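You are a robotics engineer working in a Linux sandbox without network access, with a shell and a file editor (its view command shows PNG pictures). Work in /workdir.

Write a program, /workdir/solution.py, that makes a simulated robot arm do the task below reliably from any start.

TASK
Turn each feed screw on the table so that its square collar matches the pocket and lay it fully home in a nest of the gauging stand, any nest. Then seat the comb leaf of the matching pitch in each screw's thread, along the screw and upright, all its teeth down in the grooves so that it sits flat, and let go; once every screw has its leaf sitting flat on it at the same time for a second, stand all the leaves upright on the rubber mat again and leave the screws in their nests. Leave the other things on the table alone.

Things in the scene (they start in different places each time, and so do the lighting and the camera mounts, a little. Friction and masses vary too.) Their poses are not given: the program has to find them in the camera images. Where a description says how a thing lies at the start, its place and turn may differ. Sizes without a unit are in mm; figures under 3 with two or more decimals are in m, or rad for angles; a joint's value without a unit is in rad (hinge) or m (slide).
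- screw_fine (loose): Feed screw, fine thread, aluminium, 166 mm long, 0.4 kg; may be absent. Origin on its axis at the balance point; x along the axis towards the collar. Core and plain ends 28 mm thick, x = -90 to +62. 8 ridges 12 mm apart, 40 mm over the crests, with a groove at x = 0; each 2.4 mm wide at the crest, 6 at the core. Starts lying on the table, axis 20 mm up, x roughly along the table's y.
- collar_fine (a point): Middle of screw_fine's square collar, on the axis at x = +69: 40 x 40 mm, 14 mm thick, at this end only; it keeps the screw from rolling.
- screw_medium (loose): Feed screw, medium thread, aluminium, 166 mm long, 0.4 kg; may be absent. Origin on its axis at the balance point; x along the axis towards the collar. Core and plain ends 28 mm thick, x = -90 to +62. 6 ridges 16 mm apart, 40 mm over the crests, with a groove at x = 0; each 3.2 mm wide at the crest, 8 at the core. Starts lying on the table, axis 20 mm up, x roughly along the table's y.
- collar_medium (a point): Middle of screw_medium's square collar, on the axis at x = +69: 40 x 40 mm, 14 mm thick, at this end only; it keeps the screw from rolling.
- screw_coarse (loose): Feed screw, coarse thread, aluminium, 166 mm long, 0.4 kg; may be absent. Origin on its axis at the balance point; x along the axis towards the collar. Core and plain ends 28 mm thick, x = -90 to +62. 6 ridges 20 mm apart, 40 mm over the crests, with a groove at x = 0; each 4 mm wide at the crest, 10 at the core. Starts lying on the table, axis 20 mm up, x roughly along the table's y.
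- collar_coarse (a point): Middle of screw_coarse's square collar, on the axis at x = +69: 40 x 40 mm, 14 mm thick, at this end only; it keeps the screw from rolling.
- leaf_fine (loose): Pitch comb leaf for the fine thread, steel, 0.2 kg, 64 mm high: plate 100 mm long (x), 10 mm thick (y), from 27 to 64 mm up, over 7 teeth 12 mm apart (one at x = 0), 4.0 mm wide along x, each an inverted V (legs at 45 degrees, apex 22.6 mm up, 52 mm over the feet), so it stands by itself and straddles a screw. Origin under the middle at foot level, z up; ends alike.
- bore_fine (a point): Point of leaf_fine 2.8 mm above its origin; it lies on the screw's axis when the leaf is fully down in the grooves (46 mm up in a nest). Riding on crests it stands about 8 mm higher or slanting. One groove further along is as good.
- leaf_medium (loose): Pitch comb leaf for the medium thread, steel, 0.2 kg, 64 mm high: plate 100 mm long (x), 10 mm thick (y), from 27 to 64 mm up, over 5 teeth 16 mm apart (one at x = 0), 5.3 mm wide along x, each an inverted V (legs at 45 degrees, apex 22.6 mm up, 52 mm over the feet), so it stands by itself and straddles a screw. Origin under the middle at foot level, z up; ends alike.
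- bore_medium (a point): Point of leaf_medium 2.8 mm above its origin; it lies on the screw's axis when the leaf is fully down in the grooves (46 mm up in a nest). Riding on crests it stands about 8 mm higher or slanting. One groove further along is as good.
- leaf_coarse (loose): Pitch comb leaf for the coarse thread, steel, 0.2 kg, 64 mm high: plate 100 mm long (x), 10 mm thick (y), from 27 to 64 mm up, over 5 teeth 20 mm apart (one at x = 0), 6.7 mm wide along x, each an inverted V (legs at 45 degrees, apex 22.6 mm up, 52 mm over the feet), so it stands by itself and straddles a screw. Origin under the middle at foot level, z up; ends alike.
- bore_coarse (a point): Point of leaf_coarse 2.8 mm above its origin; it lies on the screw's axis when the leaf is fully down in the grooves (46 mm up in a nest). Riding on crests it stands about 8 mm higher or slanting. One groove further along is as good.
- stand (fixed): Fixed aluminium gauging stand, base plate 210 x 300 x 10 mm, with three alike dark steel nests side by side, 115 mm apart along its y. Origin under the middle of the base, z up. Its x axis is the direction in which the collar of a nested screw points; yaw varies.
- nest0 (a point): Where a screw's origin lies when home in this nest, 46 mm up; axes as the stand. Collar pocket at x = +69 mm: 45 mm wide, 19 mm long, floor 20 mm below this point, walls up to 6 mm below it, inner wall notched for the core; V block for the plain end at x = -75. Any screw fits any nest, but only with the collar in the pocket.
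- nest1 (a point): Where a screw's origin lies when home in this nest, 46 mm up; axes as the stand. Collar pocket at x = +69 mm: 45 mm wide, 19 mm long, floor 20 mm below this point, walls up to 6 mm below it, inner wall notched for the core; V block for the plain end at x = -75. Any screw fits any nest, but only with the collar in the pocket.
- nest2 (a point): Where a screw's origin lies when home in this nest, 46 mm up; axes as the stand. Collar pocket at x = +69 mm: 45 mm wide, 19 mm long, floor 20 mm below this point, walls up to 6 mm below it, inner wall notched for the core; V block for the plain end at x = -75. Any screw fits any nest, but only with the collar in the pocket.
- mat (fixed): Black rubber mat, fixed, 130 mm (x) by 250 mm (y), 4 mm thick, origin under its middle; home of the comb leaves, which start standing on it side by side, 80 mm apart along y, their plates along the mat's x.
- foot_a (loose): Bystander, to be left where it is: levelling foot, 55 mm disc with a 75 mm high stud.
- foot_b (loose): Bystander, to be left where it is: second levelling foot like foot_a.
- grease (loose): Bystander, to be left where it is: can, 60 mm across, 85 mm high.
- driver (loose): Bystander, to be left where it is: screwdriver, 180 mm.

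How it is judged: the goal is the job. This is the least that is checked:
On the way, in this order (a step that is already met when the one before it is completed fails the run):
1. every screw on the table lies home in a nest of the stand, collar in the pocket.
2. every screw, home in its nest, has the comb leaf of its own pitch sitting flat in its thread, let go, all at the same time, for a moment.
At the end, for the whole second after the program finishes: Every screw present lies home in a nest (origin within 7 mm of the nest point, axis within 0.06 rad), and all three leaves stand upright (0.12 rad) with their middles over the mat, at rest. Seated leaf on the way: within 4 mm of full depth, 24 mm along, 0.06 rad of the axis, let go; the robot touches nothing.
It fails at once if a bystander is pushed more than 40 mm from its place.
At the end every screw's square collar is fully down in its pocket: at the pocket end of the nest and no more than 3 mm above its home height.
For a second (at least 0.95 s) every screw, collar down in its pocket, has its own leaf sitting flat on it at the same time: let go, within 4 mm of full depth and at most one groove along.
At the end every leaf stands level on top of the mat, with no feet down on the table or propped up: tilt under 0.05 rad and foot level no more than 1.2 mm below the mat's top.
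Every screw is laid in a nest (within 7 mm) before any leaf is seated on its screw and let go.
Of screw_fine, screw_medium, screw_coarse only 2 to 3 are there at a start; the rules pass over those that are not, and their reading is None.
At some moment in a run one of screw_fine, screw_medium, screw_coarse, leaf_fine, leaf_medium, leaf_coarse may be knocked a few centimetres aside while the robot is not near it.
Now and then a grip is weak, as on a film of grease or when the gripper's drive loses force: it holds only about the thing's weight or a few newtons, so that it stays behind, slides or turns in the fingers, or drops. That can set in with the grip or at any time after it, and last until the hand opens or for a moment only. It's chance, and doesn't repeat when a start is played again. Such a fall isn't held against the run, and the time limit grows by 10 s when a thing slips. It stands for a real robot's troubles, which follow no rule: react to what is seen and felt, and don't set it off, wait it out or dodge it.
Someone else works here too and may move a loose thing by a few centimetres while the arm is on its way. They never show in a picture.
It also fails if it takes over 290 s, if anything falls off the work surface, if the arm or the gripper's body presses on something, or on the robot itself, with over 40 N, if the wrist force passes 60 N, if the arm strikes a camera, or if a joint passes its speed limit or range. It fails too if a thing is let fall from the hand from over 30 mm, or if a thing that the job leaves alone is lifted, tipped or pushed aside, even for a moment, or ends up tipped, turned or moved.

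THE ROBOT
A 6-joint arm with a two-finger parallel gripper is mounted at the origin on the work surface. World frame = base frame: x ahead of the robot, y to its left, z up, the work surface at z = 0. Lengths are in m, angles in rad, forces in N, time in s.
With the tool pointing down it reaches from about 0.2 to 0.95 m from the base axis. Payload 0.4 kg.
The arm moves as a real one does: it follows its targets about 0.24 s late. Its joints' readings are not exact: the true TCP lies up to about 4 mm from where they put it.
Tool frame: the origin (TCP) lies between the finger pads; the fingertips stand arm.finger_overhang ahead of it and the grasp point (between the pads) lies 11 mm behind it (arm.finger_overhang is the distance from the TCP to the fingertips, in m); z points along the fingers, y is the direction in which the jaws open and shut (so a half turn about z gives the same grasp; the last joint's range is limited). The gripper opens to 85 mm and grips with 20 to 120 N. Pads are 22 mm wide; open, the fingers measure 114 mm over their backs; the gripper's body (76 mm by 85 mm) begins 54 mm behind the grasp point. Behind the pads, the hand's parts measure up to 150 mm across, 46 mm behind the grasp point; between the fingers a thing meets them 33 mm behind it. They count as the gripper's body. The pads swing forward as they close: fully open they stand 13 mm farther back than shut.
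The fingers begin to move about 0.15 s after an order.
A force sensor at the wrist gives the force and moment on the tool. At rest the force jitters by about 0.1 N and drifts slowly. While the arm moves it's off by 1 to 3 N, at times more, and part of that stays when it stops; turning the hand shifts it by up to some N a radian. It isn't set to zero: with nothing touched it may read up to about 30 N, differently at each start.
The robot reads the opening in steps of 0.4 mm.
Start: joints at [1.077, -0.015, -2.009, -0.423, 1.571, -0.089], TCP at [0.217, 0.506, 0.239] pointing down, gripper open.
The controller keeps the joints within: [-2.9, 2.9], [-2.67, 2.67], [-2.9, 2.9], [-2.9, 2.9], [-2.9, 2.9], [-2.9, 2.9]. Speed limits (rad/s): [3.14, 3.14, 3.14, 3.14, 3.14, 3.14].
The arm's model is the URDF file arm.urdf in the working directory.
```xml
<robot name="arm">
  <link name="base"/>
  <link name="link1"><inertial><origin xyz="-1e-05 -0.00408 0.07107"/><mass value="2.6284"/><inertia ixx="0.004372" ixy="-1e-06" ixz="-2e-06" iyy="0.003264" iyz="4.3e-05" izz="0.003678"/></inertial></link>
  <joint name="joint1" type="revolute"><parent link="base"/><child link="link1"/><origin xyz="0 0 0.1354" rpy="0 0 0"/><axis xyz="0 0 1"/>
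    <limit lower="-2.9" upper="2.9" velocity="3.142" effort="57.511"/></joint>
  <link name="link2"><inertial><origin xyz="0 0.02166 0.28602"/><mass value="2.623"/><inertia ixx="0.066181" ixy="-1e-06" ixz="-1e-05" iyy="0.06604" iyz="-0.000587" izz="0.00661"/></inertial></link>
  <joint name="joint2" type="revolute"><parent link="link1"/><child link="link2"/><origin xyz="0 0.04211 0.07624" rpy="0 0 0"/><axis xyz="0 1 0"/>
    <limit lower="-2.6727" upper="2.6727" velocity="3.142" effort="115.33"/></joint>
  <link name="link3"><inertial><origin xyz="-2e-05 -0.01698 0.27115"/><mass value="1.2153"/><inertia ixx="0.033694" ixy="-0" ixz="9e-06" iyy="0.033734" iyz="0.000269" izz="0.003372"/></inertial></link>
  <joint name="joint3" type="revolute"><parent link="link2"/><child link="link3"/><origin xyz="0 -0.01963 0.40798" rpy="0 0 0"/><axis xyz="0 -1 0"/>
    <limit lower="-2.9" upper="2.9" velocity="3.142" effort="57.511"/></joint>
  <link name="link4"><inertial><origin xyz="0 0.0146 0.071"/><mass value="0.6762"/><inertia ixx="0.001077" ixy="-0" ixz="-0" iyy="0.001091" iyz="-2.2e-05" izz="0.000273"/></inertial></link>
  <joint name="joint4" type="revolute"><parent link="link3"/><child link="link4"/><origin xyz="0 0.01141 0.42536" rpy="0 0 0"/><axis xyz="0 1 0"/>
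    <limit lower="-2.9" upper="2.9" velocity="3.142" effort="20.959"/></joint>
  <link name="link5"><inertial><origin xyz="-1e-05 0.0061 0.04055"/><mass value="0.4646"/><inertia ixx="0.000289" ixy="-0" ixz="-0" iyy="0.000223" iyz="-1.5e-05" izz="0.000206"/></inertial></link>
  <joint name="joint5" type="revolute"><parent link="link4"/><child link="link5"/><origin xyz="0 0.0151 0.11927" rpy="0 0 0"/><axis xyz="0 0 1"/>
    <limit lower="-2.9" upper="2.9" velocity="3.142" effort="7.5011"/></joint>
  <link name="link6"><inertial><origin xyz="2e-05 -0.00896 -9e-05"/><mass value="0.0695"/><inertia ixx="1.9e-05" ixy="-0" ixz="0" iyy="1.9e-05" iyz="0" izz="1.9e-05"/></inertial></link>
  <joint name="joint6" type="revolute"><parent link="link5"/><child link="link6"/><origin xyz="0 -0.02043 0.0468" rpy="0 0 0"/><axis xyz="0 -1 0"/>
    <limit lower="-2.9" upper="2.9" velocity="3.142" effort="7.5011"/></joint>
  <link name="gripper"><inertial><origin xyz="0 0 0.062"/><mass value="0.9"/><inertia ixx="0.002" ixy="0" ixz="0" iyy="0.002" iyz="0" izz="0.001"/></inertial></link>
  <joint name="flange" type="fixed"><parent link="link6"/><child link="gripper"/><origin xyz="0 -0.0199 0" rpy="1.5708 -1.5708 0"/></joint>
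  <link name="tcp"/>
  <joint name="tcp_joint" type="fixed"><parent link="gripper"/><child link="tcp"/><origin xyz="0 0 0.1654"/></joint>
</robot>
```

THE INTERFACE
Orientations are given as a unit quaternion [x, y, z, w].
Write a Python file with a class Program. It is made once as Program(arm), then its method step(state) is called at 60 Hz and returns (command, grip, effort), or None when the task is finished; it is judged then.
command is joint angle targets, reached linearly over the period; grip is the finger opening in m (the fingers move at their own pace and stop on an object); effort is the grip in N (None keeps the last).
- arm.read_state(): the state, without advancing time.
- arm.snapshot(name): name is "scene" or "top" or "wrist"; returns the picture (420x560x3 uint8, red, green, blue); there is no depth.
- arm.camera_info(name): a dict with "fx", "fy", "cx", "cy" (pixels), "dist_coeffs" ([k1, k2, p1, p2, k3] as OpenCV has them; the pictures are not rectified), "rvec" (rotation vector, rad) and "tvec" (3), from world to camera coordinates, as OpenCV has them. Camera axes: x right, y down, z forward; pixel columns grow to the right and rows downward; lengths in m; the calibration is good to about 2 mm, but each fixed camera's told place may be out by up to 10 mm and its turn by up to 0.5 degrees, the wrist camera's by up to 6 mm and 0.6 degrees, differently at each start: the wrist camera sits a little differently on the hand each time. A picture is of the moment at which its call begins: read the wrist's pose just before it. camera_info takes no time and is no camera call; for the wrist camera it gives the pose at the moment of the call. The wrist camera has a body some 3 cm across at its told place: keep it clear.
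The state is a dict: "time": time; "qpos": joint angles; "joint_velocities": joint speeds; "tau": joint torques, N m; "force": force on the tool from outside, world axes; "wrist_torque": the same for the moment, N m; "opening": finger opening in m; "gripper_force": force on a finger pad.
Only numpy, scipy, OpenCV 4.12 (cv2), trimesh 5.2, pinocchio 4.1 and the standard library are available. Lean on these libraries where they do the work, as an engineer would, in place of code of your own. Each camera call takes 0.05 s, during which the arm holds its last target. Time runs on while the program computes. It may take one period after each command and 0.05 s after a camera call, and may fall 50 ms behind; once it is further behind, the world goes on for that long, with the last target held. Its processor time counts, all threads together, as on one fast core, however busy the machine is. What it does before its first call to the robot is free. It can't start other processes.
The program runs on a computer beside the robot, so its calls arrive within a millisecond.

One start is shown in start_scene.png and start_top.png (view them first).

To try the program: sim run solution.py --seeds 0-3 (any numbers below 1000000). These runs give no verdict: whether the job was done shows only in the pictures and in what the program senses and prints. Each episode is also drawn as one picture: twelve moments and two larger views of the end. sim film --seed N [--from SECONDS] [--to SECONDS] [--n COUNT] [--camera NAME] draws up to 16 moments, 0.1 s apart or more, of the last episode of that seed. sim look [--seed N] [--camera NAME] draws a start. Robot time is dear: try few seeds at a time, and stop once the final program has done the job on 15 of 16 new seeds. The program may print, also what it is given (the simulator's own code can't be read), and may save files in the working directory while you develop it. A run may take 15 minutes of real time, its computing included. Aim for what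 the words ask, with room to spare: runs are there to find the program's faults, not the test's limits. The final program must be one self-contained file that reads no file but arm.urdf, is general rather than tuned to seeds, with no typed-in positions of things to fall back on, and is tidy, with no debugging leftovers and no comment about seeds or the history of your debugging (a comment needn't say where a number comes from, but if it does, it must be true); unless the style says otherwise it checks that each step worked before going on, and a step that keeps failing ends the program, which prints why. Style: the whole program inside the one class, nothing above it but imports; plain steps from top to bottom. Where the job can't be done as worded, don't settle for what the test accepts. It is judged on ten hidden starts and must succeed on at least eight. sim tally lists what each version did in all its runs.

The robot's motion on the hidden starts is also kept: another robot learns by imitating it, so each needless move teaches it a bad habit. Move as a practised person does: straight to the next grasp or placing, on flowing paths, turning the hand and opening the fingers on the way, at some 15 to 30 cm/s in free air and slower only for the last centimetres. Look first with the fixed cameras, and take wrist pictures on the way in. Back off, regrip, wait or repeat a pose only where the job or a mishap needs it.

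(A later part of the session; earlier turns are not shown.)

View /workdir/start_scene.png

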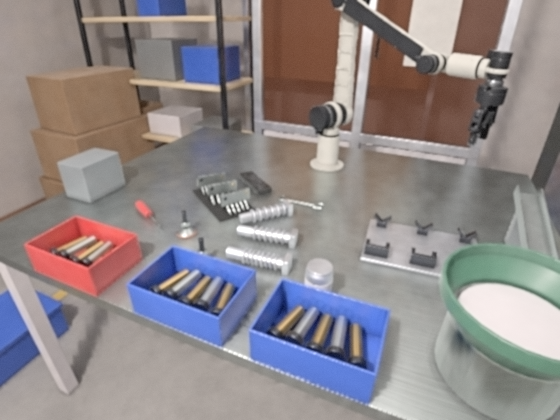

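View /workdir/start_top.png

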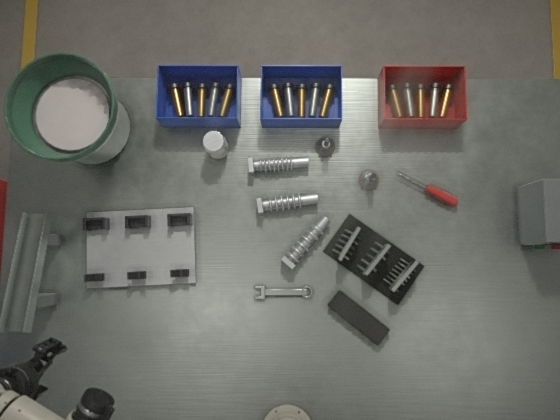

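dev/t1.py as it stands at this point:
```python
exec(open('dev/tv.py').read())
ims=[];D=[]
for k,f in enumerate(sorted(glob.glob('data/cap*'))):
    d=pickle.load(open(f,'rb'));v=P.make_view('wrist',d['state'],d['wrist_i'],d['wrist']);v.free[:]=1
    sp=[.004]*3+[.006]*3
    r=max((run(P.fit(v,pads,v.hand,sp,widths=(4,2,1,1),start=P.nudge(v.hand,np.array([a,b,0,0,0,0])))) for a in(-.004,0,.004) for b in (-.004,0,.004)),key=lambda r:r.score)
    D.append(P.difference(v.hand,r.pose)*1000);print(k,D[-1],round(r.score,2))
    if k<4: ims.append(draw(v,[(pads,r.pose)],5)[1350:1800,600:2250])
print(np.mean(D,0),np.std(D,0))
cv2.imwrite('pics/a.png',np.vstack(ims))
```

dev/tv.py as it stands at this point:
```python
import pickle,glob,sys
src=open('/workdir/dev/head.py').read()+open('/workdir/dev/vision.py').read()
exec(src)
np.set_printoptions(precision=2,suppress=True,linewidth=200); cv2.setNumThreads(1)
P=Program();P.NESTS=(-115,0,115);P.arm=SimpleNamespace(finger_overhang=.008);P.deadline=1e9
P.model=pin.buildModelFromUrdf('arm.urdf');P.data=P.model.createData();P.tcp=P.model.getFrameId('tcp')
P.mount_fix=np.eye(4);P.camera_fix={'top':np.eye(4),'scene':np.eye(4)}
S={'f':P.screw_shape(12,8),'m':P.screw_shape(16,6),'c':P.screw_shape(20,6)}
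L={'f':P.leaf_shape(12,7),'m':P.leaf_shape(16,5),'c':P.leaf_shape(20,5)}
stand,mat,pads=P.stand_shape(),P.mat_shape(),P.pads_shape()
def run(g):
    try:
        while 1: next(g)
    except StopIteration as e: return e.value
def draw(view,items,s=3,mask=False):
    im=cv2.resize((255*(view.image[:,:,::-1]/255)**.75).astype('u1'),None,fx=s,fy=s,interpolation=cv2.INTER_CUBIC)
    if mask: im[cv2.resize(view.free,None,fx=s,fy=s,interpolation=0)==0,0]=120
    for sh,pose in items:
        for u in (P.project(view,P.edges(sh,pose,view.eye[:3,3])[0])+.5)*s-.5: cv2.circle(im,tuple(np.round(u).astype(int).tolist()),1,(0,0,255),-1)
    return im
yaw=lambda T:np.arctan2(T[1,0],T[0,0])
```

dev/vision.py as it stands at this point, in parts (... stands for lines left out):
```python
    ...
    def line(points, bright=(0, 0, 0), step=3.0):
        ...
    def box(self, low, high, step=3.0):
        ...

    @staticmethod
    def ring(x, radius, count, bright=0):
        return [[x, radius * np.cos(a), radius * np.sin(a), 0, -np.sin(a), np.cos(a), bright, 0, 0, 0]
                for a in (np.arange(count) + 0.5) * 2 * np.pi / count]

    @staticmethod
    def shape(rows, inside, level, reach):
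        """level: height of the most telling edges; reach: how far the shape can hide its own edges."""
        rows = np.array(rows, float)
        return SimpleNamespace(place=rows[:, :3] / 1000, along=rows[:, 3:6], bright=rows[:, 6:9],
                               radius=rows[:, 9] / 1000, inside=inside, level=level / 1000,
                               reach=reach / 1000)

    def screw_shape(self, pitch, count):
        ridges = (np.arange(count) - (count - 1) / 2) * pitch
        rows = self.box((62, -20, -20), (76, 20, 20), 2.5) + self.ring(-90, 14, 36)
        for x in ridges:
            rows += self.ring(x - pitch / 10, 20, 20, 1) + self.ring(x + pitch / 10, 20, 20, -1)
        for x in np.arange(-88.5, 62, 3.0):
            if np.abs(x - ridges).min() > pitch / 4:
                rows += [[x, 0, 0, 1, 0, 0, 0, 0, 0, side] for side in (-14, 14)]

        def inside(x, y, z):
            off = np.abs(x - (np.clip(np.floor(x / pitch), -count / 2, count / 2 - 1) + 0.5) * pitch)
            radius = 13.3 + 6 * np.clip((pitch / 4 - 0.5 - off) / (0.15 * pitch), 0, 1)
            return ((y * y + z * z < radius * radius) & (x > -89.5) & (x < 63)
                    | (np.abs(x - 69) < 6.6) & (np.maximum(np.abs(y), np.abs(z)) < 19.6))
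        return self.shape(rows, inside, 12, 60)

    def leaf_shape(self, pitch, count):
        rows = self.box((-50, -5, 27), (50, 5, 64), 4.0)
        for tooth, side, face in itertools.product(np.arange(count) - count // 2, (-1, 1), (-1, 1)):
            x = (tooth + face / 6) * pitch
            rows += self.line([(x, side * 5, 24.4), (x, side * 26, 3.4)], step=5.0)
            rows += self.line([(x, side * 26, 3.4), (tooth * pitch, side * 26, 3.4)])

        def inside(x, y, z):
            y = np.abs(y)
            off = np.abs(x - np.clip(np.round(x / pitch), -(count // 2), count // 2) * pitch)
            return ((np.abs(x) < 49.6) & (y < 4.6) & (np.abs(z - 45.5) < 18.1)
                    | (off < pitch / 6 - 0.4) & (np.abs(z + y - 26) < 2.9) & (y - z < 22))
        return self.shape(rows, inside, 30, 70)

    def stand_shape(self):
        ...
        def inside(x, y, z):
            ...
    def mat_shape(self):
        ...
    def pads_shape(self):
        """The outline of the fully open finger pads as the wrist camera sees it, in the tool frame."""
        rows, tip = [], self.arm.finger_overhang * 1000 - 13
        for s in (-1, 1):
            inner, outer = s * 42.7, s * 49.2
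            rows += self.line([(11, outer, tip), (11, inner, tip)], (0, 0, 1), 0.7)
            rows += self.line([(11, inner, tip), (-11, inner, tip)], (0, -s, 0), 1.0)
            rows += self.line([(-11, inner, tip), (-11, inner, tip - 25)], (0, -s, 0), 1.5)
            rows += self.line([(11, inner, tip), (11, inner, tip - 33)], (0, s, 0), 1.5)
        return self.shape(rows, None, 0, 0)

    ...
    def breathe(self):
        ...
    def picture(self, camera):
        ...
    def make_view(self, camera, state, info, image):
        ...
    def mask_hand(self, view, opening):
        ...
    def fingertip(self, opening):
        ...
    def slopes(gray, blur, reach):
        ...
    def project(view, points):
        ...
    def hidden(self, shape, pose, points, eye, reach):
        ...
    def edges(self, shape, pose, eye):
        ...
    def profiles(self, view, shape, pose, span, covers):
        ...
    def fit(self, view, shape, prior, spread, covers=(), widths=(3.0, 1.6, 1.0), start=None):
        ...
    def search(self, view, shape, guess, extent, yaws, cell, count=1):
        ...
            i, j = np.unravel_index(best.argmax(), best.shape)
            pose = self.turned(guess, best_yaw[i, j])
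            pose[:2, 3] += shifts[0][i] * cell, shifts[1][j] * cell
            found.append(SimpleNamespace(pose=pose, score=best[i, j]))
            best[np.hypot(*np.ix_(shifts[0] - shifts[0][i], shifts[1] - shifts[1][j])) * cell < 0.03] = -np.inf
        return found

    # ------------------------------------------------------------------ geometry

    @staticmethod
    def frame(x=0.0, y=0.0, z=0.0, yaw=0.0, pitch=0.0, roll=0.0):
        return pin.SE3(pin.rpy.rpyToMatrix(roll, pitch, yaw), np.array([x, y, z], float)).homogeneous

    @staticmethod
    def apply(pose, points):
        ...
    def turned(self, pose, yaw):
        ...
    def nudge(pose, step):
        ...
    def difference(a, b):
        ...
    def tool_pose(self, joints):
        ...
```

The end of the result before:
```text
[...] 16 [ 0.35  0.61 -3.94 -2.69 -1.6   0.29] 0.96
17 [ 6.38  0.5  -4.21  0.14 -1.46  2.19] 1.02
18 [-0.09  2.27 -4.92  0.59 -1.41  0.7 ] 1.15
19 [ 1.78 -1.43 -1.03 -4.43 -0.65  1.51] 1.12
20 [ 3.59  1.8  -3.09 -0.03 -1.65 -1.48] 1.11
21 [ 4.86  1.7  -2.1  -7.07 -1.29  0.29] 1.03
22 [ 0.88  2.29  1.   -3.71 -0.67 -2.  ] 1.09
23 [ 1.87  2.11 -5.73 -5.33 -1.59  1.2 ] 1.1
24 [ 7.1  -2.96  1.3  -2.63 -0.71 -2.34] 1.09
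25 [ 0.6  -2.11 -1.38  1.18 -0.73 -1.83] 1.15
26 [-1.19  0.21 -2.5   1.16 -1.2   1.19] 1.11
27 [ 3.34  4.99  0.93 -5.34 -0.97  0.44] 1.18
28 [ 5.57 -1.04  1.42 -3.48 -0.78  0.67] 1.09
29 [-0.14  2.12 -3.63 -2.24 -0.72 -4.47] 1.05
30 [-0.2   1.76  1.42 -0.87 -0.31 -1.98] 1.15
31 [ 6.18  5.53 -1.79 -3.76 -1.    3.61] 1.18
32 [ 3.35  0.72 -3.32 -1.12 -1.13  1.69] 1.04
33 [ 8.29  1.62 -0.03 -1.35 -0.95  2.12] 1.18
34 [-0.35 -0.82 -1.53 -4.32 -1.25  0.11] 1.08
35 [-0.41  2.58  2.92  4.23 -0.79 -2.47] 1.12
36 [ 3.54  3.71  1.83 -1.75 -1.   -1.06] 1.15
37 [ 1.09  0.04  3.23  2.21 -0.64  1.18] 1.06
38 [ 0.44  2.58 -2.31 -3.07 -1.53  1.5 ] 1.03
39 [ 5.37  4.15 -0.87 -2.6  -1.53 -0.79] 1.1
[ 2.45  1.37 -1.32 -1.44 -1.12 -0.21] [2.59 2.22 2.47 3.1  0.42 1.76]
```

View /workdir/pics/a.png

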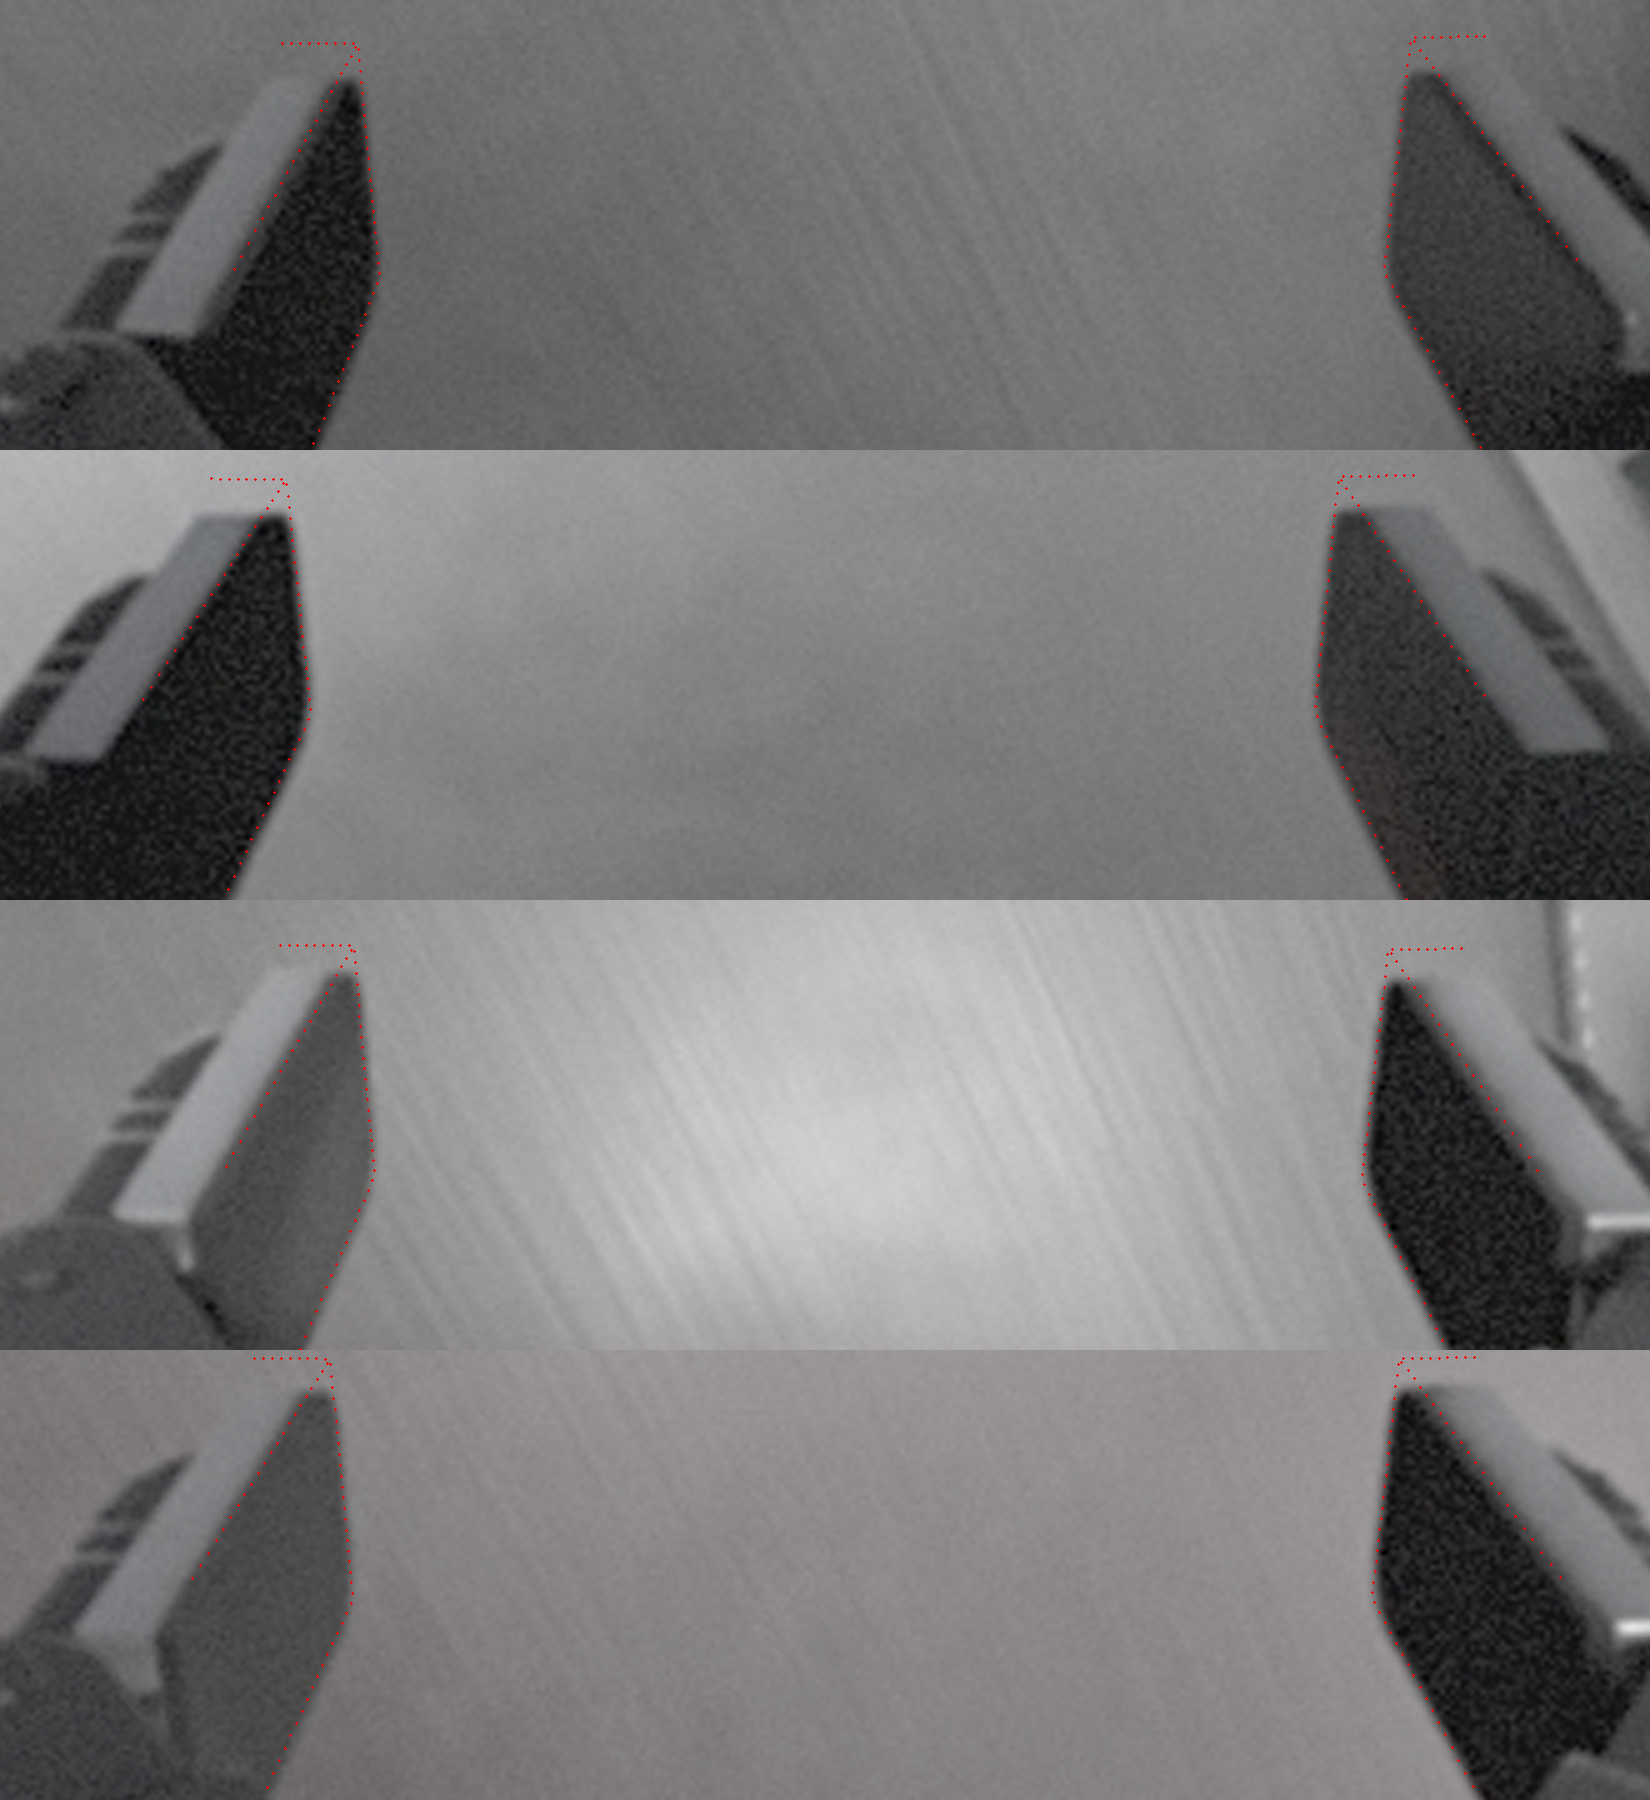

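```bash
cd /workdir; python3 - <<'E'
s=open('dev/vision.py').read()
a=s.index("            inner, outer = s * 42.7"); b=s.index("        return self.shape(rows, None, 0, 0)")
s=s[:a]+'''            face, rubber, back = s * 42.7, s * 44.0, s * 49.5
            rows += self.line([(11, back, tip), (11, rubber, tip)], step=0.7)
            rows += self.line([(11, rubber, tip), (11, face, tip)], (0, 0, 1), 0.3)
            rows += self.line([(11, face, tip), (-11, face, tip), (-11, face, tip - 25)], (0, -s, 0), 1.2)
            rows += self.line([(11, rubber, tip), (11, rubber, tip - 33)], (0, s, 0), 1.5)
'''+s[b:]
open('dev/vision.py','w').write(s)
E
sed -i 's/;print(k,D.*//' dev/t1.py; python3 dev/t1.py
cat > dev/t2.py <<'E'
exec(open('dev/tv.py').read())
ims=[]
for k,f in enumerate(sorted(glob.glob('data/cap*'))[:int(sys.argv[1])]):
    d=pickle.load(open(f,'rb'));v=P.make_view('top',d['state'],d['top_i'],d['top'])
    t0=time.process_time();it=[];out=''
    sp=[.01,.01,.003,.003,.003,.1]
    c=run(P.search(v,stand,P.frame(.55,0,0),(.3,.55),np.arange(0,6.28,.07),.006,2));r=run(P.fit(v,stand,c[0].pose,sp));it.append((stand,r.pose));out+='stand %.2f %.2f %.2f '%(c[0].score,c[1].score,r.score)
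    t1=time.process_time()
    c=run(P.search(v,mat,P.frame(.55,0,0),(.3,.55),np.arange(0,3.14,.07),.006,2));r=run(P.fit(v,mat,c[0].pose,sp));it.append((mat,r.pose));out+='mat %.2f %.2f %.2f '%(c[0].score,c[1].score,r.score);M=r.pose
    t2=time.process_time()
    for n in L:
        c=run(P.search(v,L[n],M@P.frame(0,0,.004),(.11,.11),np.arange(-.2,.21,.08),.002,3))
        rs=[run(P.fit(v,L[n],x.pose,sp,widths=(1.2,.8))) for x in c];r=max(rs,key=lambda r:r.score);it.append((L[n],r.pose))
        out+='\n   L'+n+' '+' '.join('%.2f/%.2f@%d'%(x.score,r.score,1000*P.difference(M,r.pose)[1]) for x,r in zip(c,rs))
    t3=time.process_time()
    for n in S:
        c=run(P.search(v,S[n],P.frame(.55,0,.02),(.25,.25),np.arange(0,6.28,.09),.0025,3))
        rs=[run(P.fit(v,S[n],x.pose,sp,widths=(1.2,.8))) for x in c];r=max(rs,key=lambda r:r.score);it.append((S[n],r.pose))
        out+='\n   S'+n+' '+' '.join('%.2f/%.2f@%d,%d'%(x.score,r.score,*(1000*r.pose[:2,3])) for x,r in zip(c,rs))
    print(k,out,np.diff([t0,t1,t2,t3,time.process_time()]))
    ims.append(draw(v,it,4)[500:1300,300:2000])
cv2.imwrite('pics/b.png',np.vstack(ims[:2]))
E
OMP_NUM_THREADS=1 python3 dev/t2.py 8
```

View /workdir/pics/b.png

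```text
[ 0.93  1.39 -2.64  0.43 -2.59 -0.9 ] [2.64 2.22 2.43 2.74 1.36 2.6 ]
0 stand 0.76 0.45 0.90 mat 1.62 1.05 1.55 
   Lf 0.48/0.57@-3 0.46/0.59@80 0.45/0.58@-81
   Lm 0.60/0.70@-81 0.50/0.58@-3 0.44/0.56@80
   Lc 0.68/0.76@-3 0.44/0.55@-81 0.41/0.51@80
   Sf 0.36/0.42@709,40 0.22/0.37@527,-205 0.22/0.28@319,-182
   Sm 0.41/0.46@501,-45 0.29/0.27@642,-120 0.26/0.43@527,-204
   Sc 0.44/0.49@582,75 0.26/0.33@319,-182 0.24/0.41@500,-46 [0.11 0.05 0.06 0.59]
1 stand 0.68 0.50 0.91 mat 1.67 1.16 1.49 
   Lf 0.43/0.60@-75 0.39/0.65@76 0.38/0.63@2
   Lm 0.55/0.76@76 0.43/0.66@2 0.40/0.59@-74
   Lc 0.60/0.76@2 0.39/0.66@75 0.38/0.57@-74
   Sf 0.31/0.29@540,-65 0.27/0.31@299,-138 0.22/0.36@433,-174
   Sm 0.32/0.36@299,-138 0.30/0.44@648,7 0.26/0.42@364,-249
   Sc 0.30/0.35@299,-138 0.26/0.38@532,-71 0.24/0.26@499,-214 [0.1  0.05 0.05 0.58]
2 stand 0.72 0.53 0.87 mat 1.56 1.04 1.45 
   Lf 0.45/0.55@-80 0.37/0.52@0 0.37/0.65@77
   Lm 0.52/0.74@77 0.41/0.57@-80 0.41/0.56@0
   Lc 0.61/0.69@0 0.39/0.52@-81 0.38/0.54@77
   Sf 0.21/0.31@650,89 0.20/0.27@551,-199 0.20/0.28@490,-250
   Sm 0.37/0.41@649,88 0.24/0.43@498,206 0.24/0.31@551,-199
   Sc 0.38/0.36@451,-103 0.25/0.36@649,89 0.23/0.30@551,-199 [0.1  0.04 0.05 0.59]
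3 stand 0.74 0.54 0.89 mat 1.54 1.05 1.42 
   Lf 0.53/0.45@-79 0.50/0.70@82 0.46/0.59@0
   Lm 0.59/0.70@0 0.50/0.64@82 0.45/0.53@-80
   Lc 0.63/0.81@82 0.46/0.55@0 0.46/0.50@-80
   Sf 0.20/0.34@533,-1 0.20/0.29@655,-80 0.19/0.26@491,-190
   Sm 0.36/0.36@656,-80 0.25/0.37@533,-1 0.23/0.30@508,-28
   Sc 0.41/0.41@532,-1 0.24/0.36@641,-79 0.24/0.40@509,-16 [0.1  0.04 0.05 0.59]
4 stand 0.86 0.62 0.98 mat 1.66 1.20 1.44 
   Lf 0.50/0.52@-3 0.37/0.51@-76 0.36/0.66@82
   Lm 0.49/0.62@-76 0.48/0.59@-3 0.40/0.67@82
   Lc 0.53/0.79@82 0.43/0.50@-3 0.38/0.55@-76
   Sf 0.19/0.27@618,-117 0.19/0.28@477,-224 0.18/0.26@471,147
   Sm 0.36/0.38@506,-22 0.23/0.36@618,-117 0.22/0.39@383,-229
   Sc 0.33/0.36@628,-128 0.22/0.25@448,-164 0.22/0.29@470,147 [0.1  0.04 0.05 0.67]
5 stand 0.71 0.51 0.88 mat 1.58 1.09 1.44 
   Lf 0.63/0.75@3 0.50/0.52@-81 0.49/0.73@77
   Lm 0.62/0.69@-81 0.61/0.73@3 0.52/0.73@77
   Lc 0.68/0.88@77 0.59/0.68@3 0.50/0.65@-80
   Sf 0.34/0.40@495,-2 0.21/0.38@297,-191 0.20/0.33@646,-25
   Sm 0.38/0.46@521,-99 0.25/0.42@297,-191 0.22/0.27@481,3
   Sc 0.43/0.43@659,-29 0.25/0.40@522,-99 0.24/0.42@297,-191 [0.11 0.04 0.05 0.56]
6 stand 0.80 0.55 0.99 mat 1.58 1.05 1.50 
   Lf 0.63/0.70@3 0.42/0.71@83 0.41/0.39@0
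   Lm 0.54/0.65@3 0.49/0.63@-79 0.46/0.74@83
   Lc 0.63/0.85@83 0.53/0.62@3 0.38/0.49@1
   Sf 0.29/0.38@586,-42 0.20/0.33@703,-122 0.17/0.24@710,-150
   Sm 0.31/0.41@695,-123 0.22/0.37@575,-44 0.20/0.26@710,-151
   Sc 0.23/0.35@702,-122 0.22/0.37@543,213 0.21/0.38@575,-44 [0.1  0.04 0.05 0.56]
7 stand 0.85 0.59 0.91 mat 1.54 1.05 1.46 
   Lf 0.62/0.67@0 0.50/0.80@79 0.46/0.55@-80
   Lm 0.58/0.73@-79 0.54/0.62@0 0.49/0.76@79
   Lc 0.67/0.88@79 0.53/0.64@0 0.43/0.60@-79
   Sf 0.25/0.28@688,33 0.23/0.29@553,-15 0.20/0.28@497,137
   Sm 0.35/0.37@688,31 0.23/0.24@718,25 0.22/0.33@533,137
   Sc 0.35/0.40@441,-88 0.28/0.29@688,34 0.26/0.36@497,137 [0.11 0.04 0.05 0.61]
```

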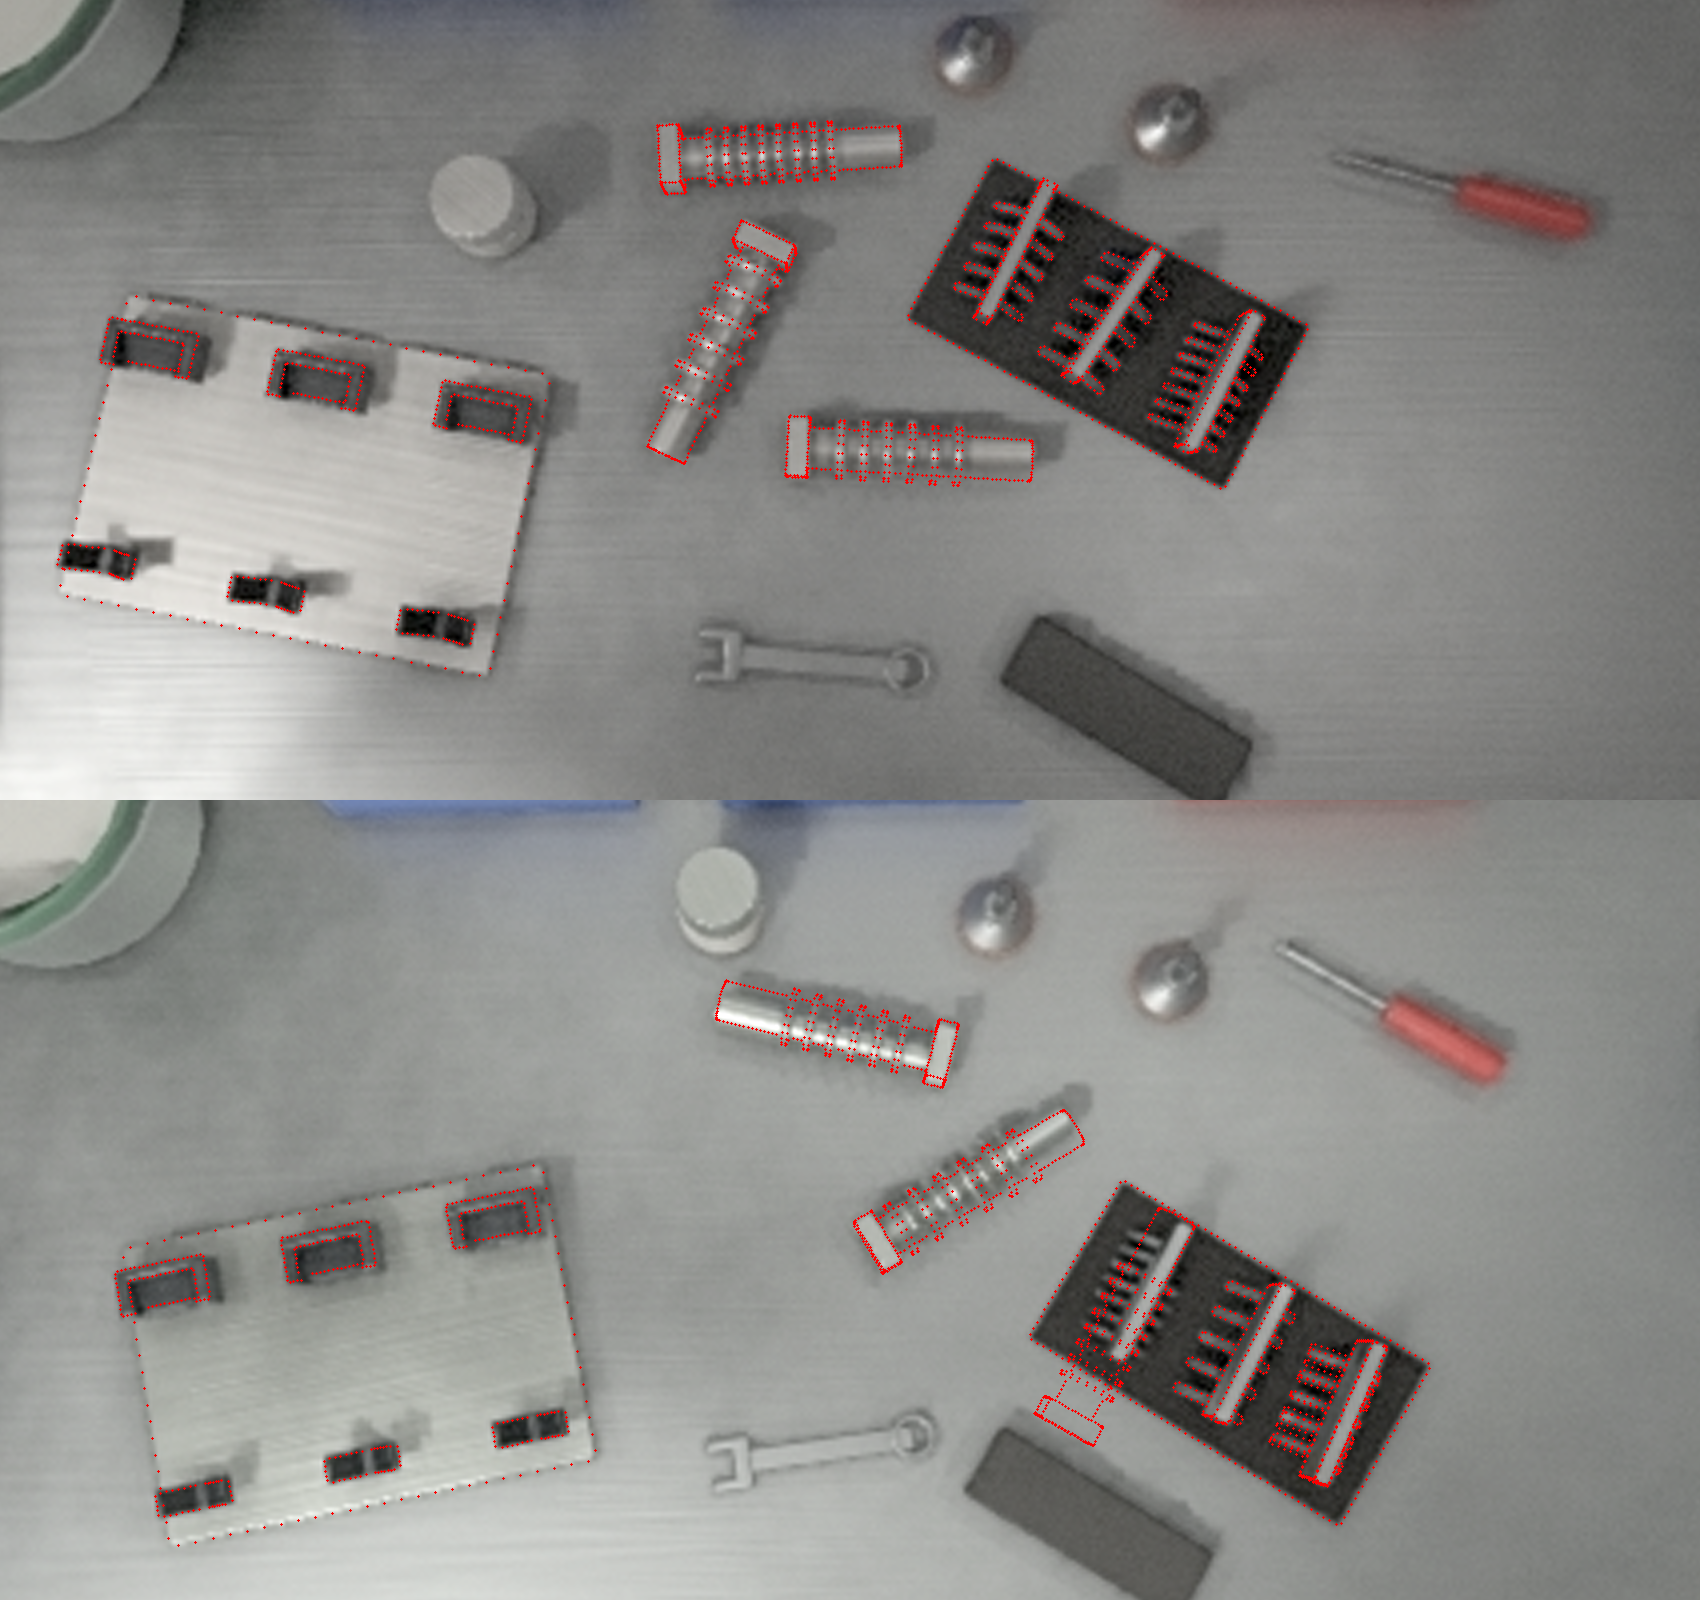

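```bash
cd /workdir; python3 - <<'E'
s=open('dev/vision.py').read()
s=s.replace('''    def shape(rows, inside, level, reach):
        """level: height of the most telling edges; reach: how far the shape can hide its own edges."""''','''    def shape(rows, inside, level, reach, pitch=None, tracks=()):
        """level: height of the most telling edges; reach: how far the shape can hide its own edges;
        tracks: (y, z) of lines along x that run over its ridges or teeth."""''')
s=s.replace("reach=reach / 1000)","reach=reach / 1000, pitch=pitch, tracks=np.array(tracks) / 1000)")
s=s.replace("self.shape(rows, inside, 12, 60)","self.shape(rows, inside, 12, 60, pitch,\n                          [(18 * np.sin(a), 18 * np.cos(a)) for a in np.linspace(-1, 1, 11)])")
s=s.replace("self.shape(rows, inside, 30, 70)","self.shape(rows, inside, 30, 70, pitch,\n                          [(s * y, 29.4 - y) for s in (-1, 1) for y in (11, 14, 17, 20, 23)])")
s=s.replace('''    # ------------------------------------------------------------------ geometry''','''    def rhythm(self, view, shape, pose):
        """The share of the brightness changes along a screw or leaf that repeats with its pitch."""
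        x = np.arange(-44.0, 45.0)
        points = np.stack(np.broadcast_arrays(x / 1000, shape.tracks[:, :1], shape.tracks[:, 1:]), -1)
        grid = self.project(view, self.apply(pose, points)).astype(np.float32)
        gray = cv2.remap(view.gray, grid, None, cv2.INTER_LINEAR)
        free = cv2.remap(view.free, grid, None, cv2.INTER_NEAREST)
        change = (gray[:, 3:] - gray[:, :-3]) * free[:, 3:] * free[:, :-3]
        waves = np.exp(2j * np.pi * x[3:, None] / shape.pitch * (1, 2))
        return 2 * np.square(np.abs(change @ waves)).sum() / len(waves) / (np.square(change).sum() + 0.05)

    # ------------------------------------------------------------------ geometry''')
open('dev/vision.py','w').write(s)
E
cat > dev/t2.py <<'E'
exec(open('dev/tv.py').read())
ims=[]
for k,f in enumerate(sorted(glob.glob('data/cap*'))[:int(sys.argv[1])]):
    d=pickle.load(open(f,'rb'));v=P.make_view('top',d['state'],d['top_i'],d['top'])
    it=[];out=''
    sp=[.01,.01,.003,.003,.003,.1]
    c=run(P.search(v,stand,P.frame(.55,0,0),(.3,.55),np.arange(0,6.28,.07),.006,2));r=run(P.fit(v,stand,c[0].pose,sp));it.append((stand,r.pose));out+='st %.2f %.2f '%(c[0].score,c[1].score)
    c=run(P.search(v,mat,P.frame(.55,0,0),(.3,.55),np.arange(0,3.14,.07),.006,2));r=run(P.fit(v,mat,c[0].pose,sp));it.append((mat,r.pose));M=r.pose
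    for n in L:
        c=run(P.search(v,L[n],M@P.frame(0,0,.004),(.11,.11),np.arange(-.2,.21,.08),.002,3))
        rs=[run(P.fit(v,L[n],x.pose,sp,widths=(1.2,.8))) for x in c]
        for r in rs:r.rh=P.rhythm(v,L[n],r.pose)
        rs.sort(key=lambda r:-r.rh);it.append((L[n],rs[0].pose))
        out+=' L'+n+' %.2f %.2f'%(rs[0].rh,rs[1].rh)
    cv2.fillConvexPoly(v.free,cv2.convexHull(P.project(v,P.apply(M,mat.place)).astype('i4')),0)
    for n in S:
        c=run(P.search(v,S[n],P.frame(.55,0,.02),(.25,.25),np.arange(0,6.28,.09),.0025,4))
        rs=[run(P.fit(v,S[n],x.pose,sp,widths=(1.2,.8))) for x in c]
        for r,x in zip(rs,c):r.rh=P.rhythm(v,S[n],r.pose);r.s=x.score
        rs.sort(key=lambda r:-r.rh*r.score)
        fl=run(P.fit(v,S[n],P.turned(rs[0].pose,np.pi),sp,widths=(1.2,.8)))
        if rs[0].rh>.35: it.append((S[n],rs[0].pose))
        out+=' | S'+n+' %.2f (%.2f %.2f flip %.2f) %.2f'%(rs[0].rh,rs[0].s,rs[0].score,fl.score,rs[1].rh)
    print(k,out)
    ims.append(draw(v,it,2)[220:620,400:1000])
cv2.imwrite('pics/b.png',np.vstack([np.hstack(ims[i:i+3]) for i in range(0,12,3)]))
E
OMP_NUM_THREADS=1 python3 dev/t2.py 40
```

```text
0 st 0.76 0.45  Lf 0.84 0.04 Lm 0.85 0.04 Lc 0.83 0.06 | Sf 0.88 (0.36 0.42 flip 0.19) 0.09 | Sm 0.82 (0.41 0.46 flip 0.26) 0.11 | Sc 0.76 (0.44 0.49 flip 0.22) 0.15
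1 st 0.68 0.50  Lf 0.85 0.03 Lm 0.87 0.04 Lc 0.85 0.04 | Sf 0.78 (0.31 0.29 flip 0.29) 0.10 | Sm 0.57 (0.30 0.44 flip 0.22) 0.13 | Sc 0.21 (0.22 0.31 flip 0.20) 0.10
2 st 0.72 0.53  Lf 0.86 0.03 Lm 0.80 0.04 Lc 0.91 0.08 | Sf 0.12 (0.19 0.37 flip 0.16) 0.17 | Sm 0.74 (0.37 0.41 flip 0.25) 0.21 | Sc 0.69 (0.38 0.36 flip 0.21) 0.30
3 st 0.74 0.54  Lf 0.88 0.04 Lm 0.87 0.04 Lc 0.90 0.05 | Sf 0.41 (0.19 0.26 flip 0.20) 0.05 | Sm 0.82 (0.36 0.36 flip 0.20) 0.21 | Sc 0.71 (0.41 0.41 flip 0.20) 0.61
4 st 0.86 0.62  Lf 0.87 0.03 Lm 0.84 0.04 Lc 0.83 0.07 | Sf 0.04 (0.19 0.27 flip 0.14) 0.03 | Sm 0.80 (0.36 0.38 flip 0.17) 0.11 | Sc 0.65 (0.33 0.36 flip 0.16) 0.18
5 st 0.71 0.51  Lf 0.88 0.08 Lm 0.80 0.04 Lc 0.81 0.05 | Sf 0.75 (0.34 0.40 flip 0.26) 0.09 | Sm 0.84 (0.38 0.46 flip 0.23) 0.13 | Sc 0.75 (0.43 0.43 flip 0.21) 0.10
6 st 0.80 0.55  Lf 0.89 0.45 Lm 0.85 0.04 Lc 0.88 0.05 | Sf 0.54 (0.29 0.38 flip 0.25) 0.05 | Sm 0.57 (0.31 0.41 flip 0.19) 0.37 | Sc 0.20 (0.22 0.37 flip 0.30) 0.13
7 st 0.85 0.59  Lf 0.92 0.03 Lm 0.88 0.04 Lc 0.95 0.04 | Sf 0.65 (0.23 0.29 flip 0.16) 0.04 | Sm 0.76 (0.35 0.37 flip 0.27) 0.55 | Sc 0.70 (0.35 0.40 flip 0.29) 0.28
8 st 0.79 0.58  Lf 0.86 0.04 Lm 0.78 0.04 Lc 0.88 0.06 | Sf 0.59 (0.18 0.27 flip 0.29) 0.06 | Sm 0.66 (0.31 0.37 flip 0.27) 0.71 | Sc 0.08 (0.21 0.44 flip 0.24) 0.16
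9 st 0.70 0.52  Lf 0.85 0.39 Lm 0.86 0.41 Lc 0.91 0.06 | Sf 0.84 (0.31 0.37 flip 0.23) 0.54 | Sm 0.90 (0.35 0.38 flip 0.17) 0.11 | Sc 0.09 (0.23 0.44 flip 0.30) 0.11
10 st 0.71 0.55  Lf 0.84 0.04 Lm 0.82 0.08 Lc 0.86 0.07 | Sf 0.79 (0.33 0.32 flip 0.21) 0.15 | Sm 0.11 (0.20 0.34 flip 0.32) 0.08 | Sc 0.69 (0.38 0.42 flip 0.18) 0.64
11 st 0.81 0.58  Lf 0.89 0.04 Lm 0.85 0.06 Lc 0.90 0.41 | Sf 0.74 (0.29 0.29 flip 0.28) 0.53 | Sm 0.13 (0.22 0.40 flip 0.38) 0.09 | Sc 0.78 (0.42 0.34 flip 0.30) 0.76
12 st 0.81 0.58  Lf 0.88 0.02 Lm 0.86 0.06 Lc 0.89 0.04 | Sf 0.74 (0.28 0.37 flip 0.19) 0.50 | Sm 0.10 (0.19 0.38 flip 0.22) 0.04 | Sc 0.83 (0.39 0.53 flip 0.27) 0.61
13 st 0.78 0.55  Lf 0.87 0.02 Lm 0.87 0.04 Lc 0.87 0.07 | Sf 0.80 (0.34 0.42 flip 0.25) 0.69 | Sm 0.88 (0.36 0.41 flip 0.23) 0.22 | Sc 0.16 (0.24 0.45 flip 0.30) 0.22
14 st 0.77 0.58  Lf 0.88 0.03 Lm 0.85 0.04 Lc 0.91 0.05 | Sf 0.73 (0.31 0.26 flip 0.34) 0.04 | Sm 0.35 (0.25 0.30 flip 0.25) 0.09 | Sc 0.13 (0.21 0.27 flip 0.20) 0.06
15 st 0.81 0.55  Lf 0.56 0.08 Lm 0.68 0.07 Lc 0.74 0.15 | Sf 0.70 (0.31 0.33 flip 0.23) 0.52 | Sm 0.67 (0.33 0.40 flip 0.21) 0.48 | Sc 0.64 (0.25 0.23 flip 0.18) 0.12
16 st 0.81 0.55  Lf 0.72 0.02 Lm 0.79 0.04 Lc 0.84 0.07 | Sf 0.11 (0.18 0.36 flip 0.37) 0.09 | Sm 0.85 (0.38 0.56 flip 0.24) 0.08 | Sc 0.79 (0.44 0.46 flip 0.27) 0.54
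17 st 0.69 0.46  Lf 0.90 0.04 Lm 0.79 0.04 Lc 0.82 0.10 | Sf 0.16 (0.18 0.25 flip 0.25) 0.07 | Sm 0.76 (0.30 0.38 flip 0.33) 0.08 | Sc 0.78 (0.46 0.41 flip 0.31) 0.52
18 st 0.83 0.51  Lf 0.86 0.04 Lm 0.84 0.06 Lc 0.89 0.04 | Sf 0.66 (0.31 0.34 flip 0.24) 0.09 | Sm 0.64 (0.36 0.46 flip 0.23) 0.40 | Sc 0.65 (0.31 0.36 flip 0.19) 0.11
19 st 0.77 0.56  Lf 0.75 0.04 Lm 0.79 0.07 Lc 0.76 0.09 | Sf 0.12 (0.18 0.26 flip 0.24) 0.10 | Sm 0.84 (0.41 0.49 flip 0.27) 0.58 | Sc 0.58 (0.42 0.47 flip 0.24) 0.22
20 st 0.81 0.57  Lf 0.78 0.03 Lm 0.85 0.12 Lc 0.86 0.09 | Sf 0.82 (0.29 0.29 flip 0.16) 0.07 | Sm 0.83 (0.36 0.43 flip 0.23) 0.09 | Sc 0.68 (0.40 0.39 flip 0.39) 0.27
21 st 0.72 0.52  Lf 0.85 0.04 Lm 0.85 0.06 Lc 0.92 0.07 | Sf 0.71 (0.22 0.30 flip 0.28) 0.06 | Sm 0.81 (0.35 0.41 flip 0.27) 0.12 | Sc 0.72 (0.35 0.39 flip 0.21) 0.53
22 st 0.78 0.60  Lf 0.92 0.04 Lm 0.88 0.04 Lc 0.94 0.05 | Sf 0.72 (0.24 0.39 flip 0.36) 0.12 | Sm 0.11 (0.22 0.44 flip 0.38) 0.08 | Sc 0.59 (0.30 0.33 flip 0.17) 0.17
23 st 0.78 0.56  Lf 0.76 0.04 Lm 0.79 0.06 Lc 0.85 0.09 | Sf 0.64 (0.30 0.34 flip 0.17) 0.09 | Sm 0.09 (0.25 0.41 flip 0.21) 0.11 | Sc 0.67 (0.37 0.38 flip 0.24) 0.12
24 st 0.80 0.53  Lf 0.90 0.03 Lm 0.87 0.04 Lc 0.88 0.62 | Sf 0.86 (0.30 0.34 flip 0.31) 0.12 | Sm 0.65 (0.30 0.35 flip 0.41) 0.10 | Sc 0.70 (0.35 0.39 flip 0.37) 0.26
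25 st 0.84 0.53  Lf 0.85 0.03 Lm 0.86 0.04 Lc 0.85 0.04 | Sf 0.47 (0.26 0.31 flip 0.33) 0.46 | Sm 0.88 (0.36 0.35 flip 0.30) 0.06 | Sc 0.67 (0.30 0.32 flip 0.37) 0.09
26 st 0.84 0.59  Lf 0.91 0.04 Lm 0.84 0.03 Lc 0.86 0.04 | Sf 0.61 (0.24 0.36 flip 0.16) 0.45 | Sm 0.80 (0.37 0.36 flip 0.31) 0.50 | Sc 0.10 (0.20 0.34 flip 0.37) 0.10
27 st 0.87 0.60  Lf 0.87 0.05 Lm 0.82 0.04 Lc 0.94 0.05 | Sf 0.61 (0.22 0.31 flip 0.21) 0.12 | Sm 0.14 (0.26 0.32 flip 0.33) 0.14 | Sc 0.77 (0.41 0.39 flip 0.26) 0.41
28 st 0.94 0.61  Lf 0.82 0.03 Lm 0.85 0.04 Lc 0.89 0.05 | Sf 0.74 (0.29 0.35 flip 0.28) 0.53 | Sm 0.86 (0.33 0.35 flip 0.25) 0.65 | Sc 0.13 (0.22 0.34 flip 0.24) 0.13
29 st 0.70 0.53  Lf 0.92 0.04 Lm 0.88 0.04 Lc 0.91 0.64 | Sf 0.77 (0.34 0.46 flip 0.28) 0.83 | Sm 0.77 (0.36 0.48 flip 0.43) 0.15 | Sc 0.67 (0.43 0.39 flip 0.23) 0.18
30 st 0.67 0.51  Lf 0.85 0.03 Lm 0.85 0.03 Lc 0.85 0.04 | Sf 0.78 (0.28 0.35 flip 0.22) 0.52 | Sm 0.91 (0.41 0.44 flip 0.23) 0.62 | Sc 0.17 (0.18 0.28 flip 0.33) 0.08
31 st 0.88 0.59  Lf 0.89 0.04 Lm 0.87 0.04 Lc 0.90 0.64 | Sf 0.79 (0.30 0.38 flip 0.27) 0.10 | Sm 0.68 (0.30 0.31 flip 0.31) 0.09 | Sc 0.77 (0.36 0.31 flip 0.20) 0.13
32 st 0.70 0.51  Lf 0.93 0.05 Lm 0.85 0.03 Lc 0.88 0.03 | Sf 0.84 (0.34 0.39 flip 0.21) 0.28 | Sm 0.79 (0.37 0.42 flip 0.35) 0.58 | Sc 0.72 (0.35 0.39 flip 0.20) 0.12
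33 st 0.74 0.51  Lf 0.91 0.49 Lm 0.81 0.05 Lc 0.83 0.28 | Sf 0.46 (0.22 0.32 flip 0.26) 0.07 | Sm 0.55 (0.29 0.37 flip 0.29) 0.50 | Sc 0.69 (0.40 0.41 flip 0.27) 0.09
34 st 0.84 0.60  Lf 0.79 0.03 Lm 0.71 0.05 Lc 0.82 0.11 | Sf 0.77 (0.24 0.44 flip 0.30) 0.09 | Sm 0.12 (0.21 0.35 flip 0.26) 0.08 | Sc 0.61 (0.36 0.35 flip 0.18) 0.09
35 st 0.75 0.54  Lf 0.85 0.03 Lm 0.83 0.07 Lc 0.90 0.09 | Sf 0.80 (0.32 0.35 flip 0.19) 0.08 | Sm 0.76 (0.34 0.40 flip 0.35) 0.48 | Sc 0.76 (0.40 0.38 flip 0.25) 0.37
36 st 0.84 0.57  Lf 0.76 0.03 Lm 0.79 0.04 Lc 0.90 0.07 | Sf 0.15 (0.18 0.35 flip 0.22) 0.04 | Sm 0.60 (0.32 0.32 flip 0.31) 0.48 | Sc 0.67 (0.39 0.46 flip 0.33) 0.07
37 st 0.87 0.60  Lf 0.79 0.07 Lm 0.75 0.07 Lc 0.78 0.07 | Sf 0.73 (0.33 0.47 flip 0.19) 0.11 | Sm 0.82 (0.45 0.62 flip 0.30) 0.13 | Sc 0.65 (0.47 0.50 flip 0.22) 0.12
38 st 0.82 0.58  Lf 0.91 0.05 Lm 0.83 0.04 Lc 0.91 0.03 | Sf 0.78 (0.31 0.37 flip 0.18) 0.43 | Sm 0.79 (0.31 0.34 flip 0.32) 0.35 | Sc 0.10 (0.19 0.34 flip 0.21) 0.08
39 st 0.78 0.53  Lf 0.92 0.04 Lm 0.85 0.03 Lc 0.91 0.09 | Sf 0.45 (0.21 0.29 flip 0.28) 0.10 | Sm 0.62 (0.29 0.30 flip 0.22) 0.48 | Sc 0.23 (0.20 0.32 flip 0.30) 0.10
```

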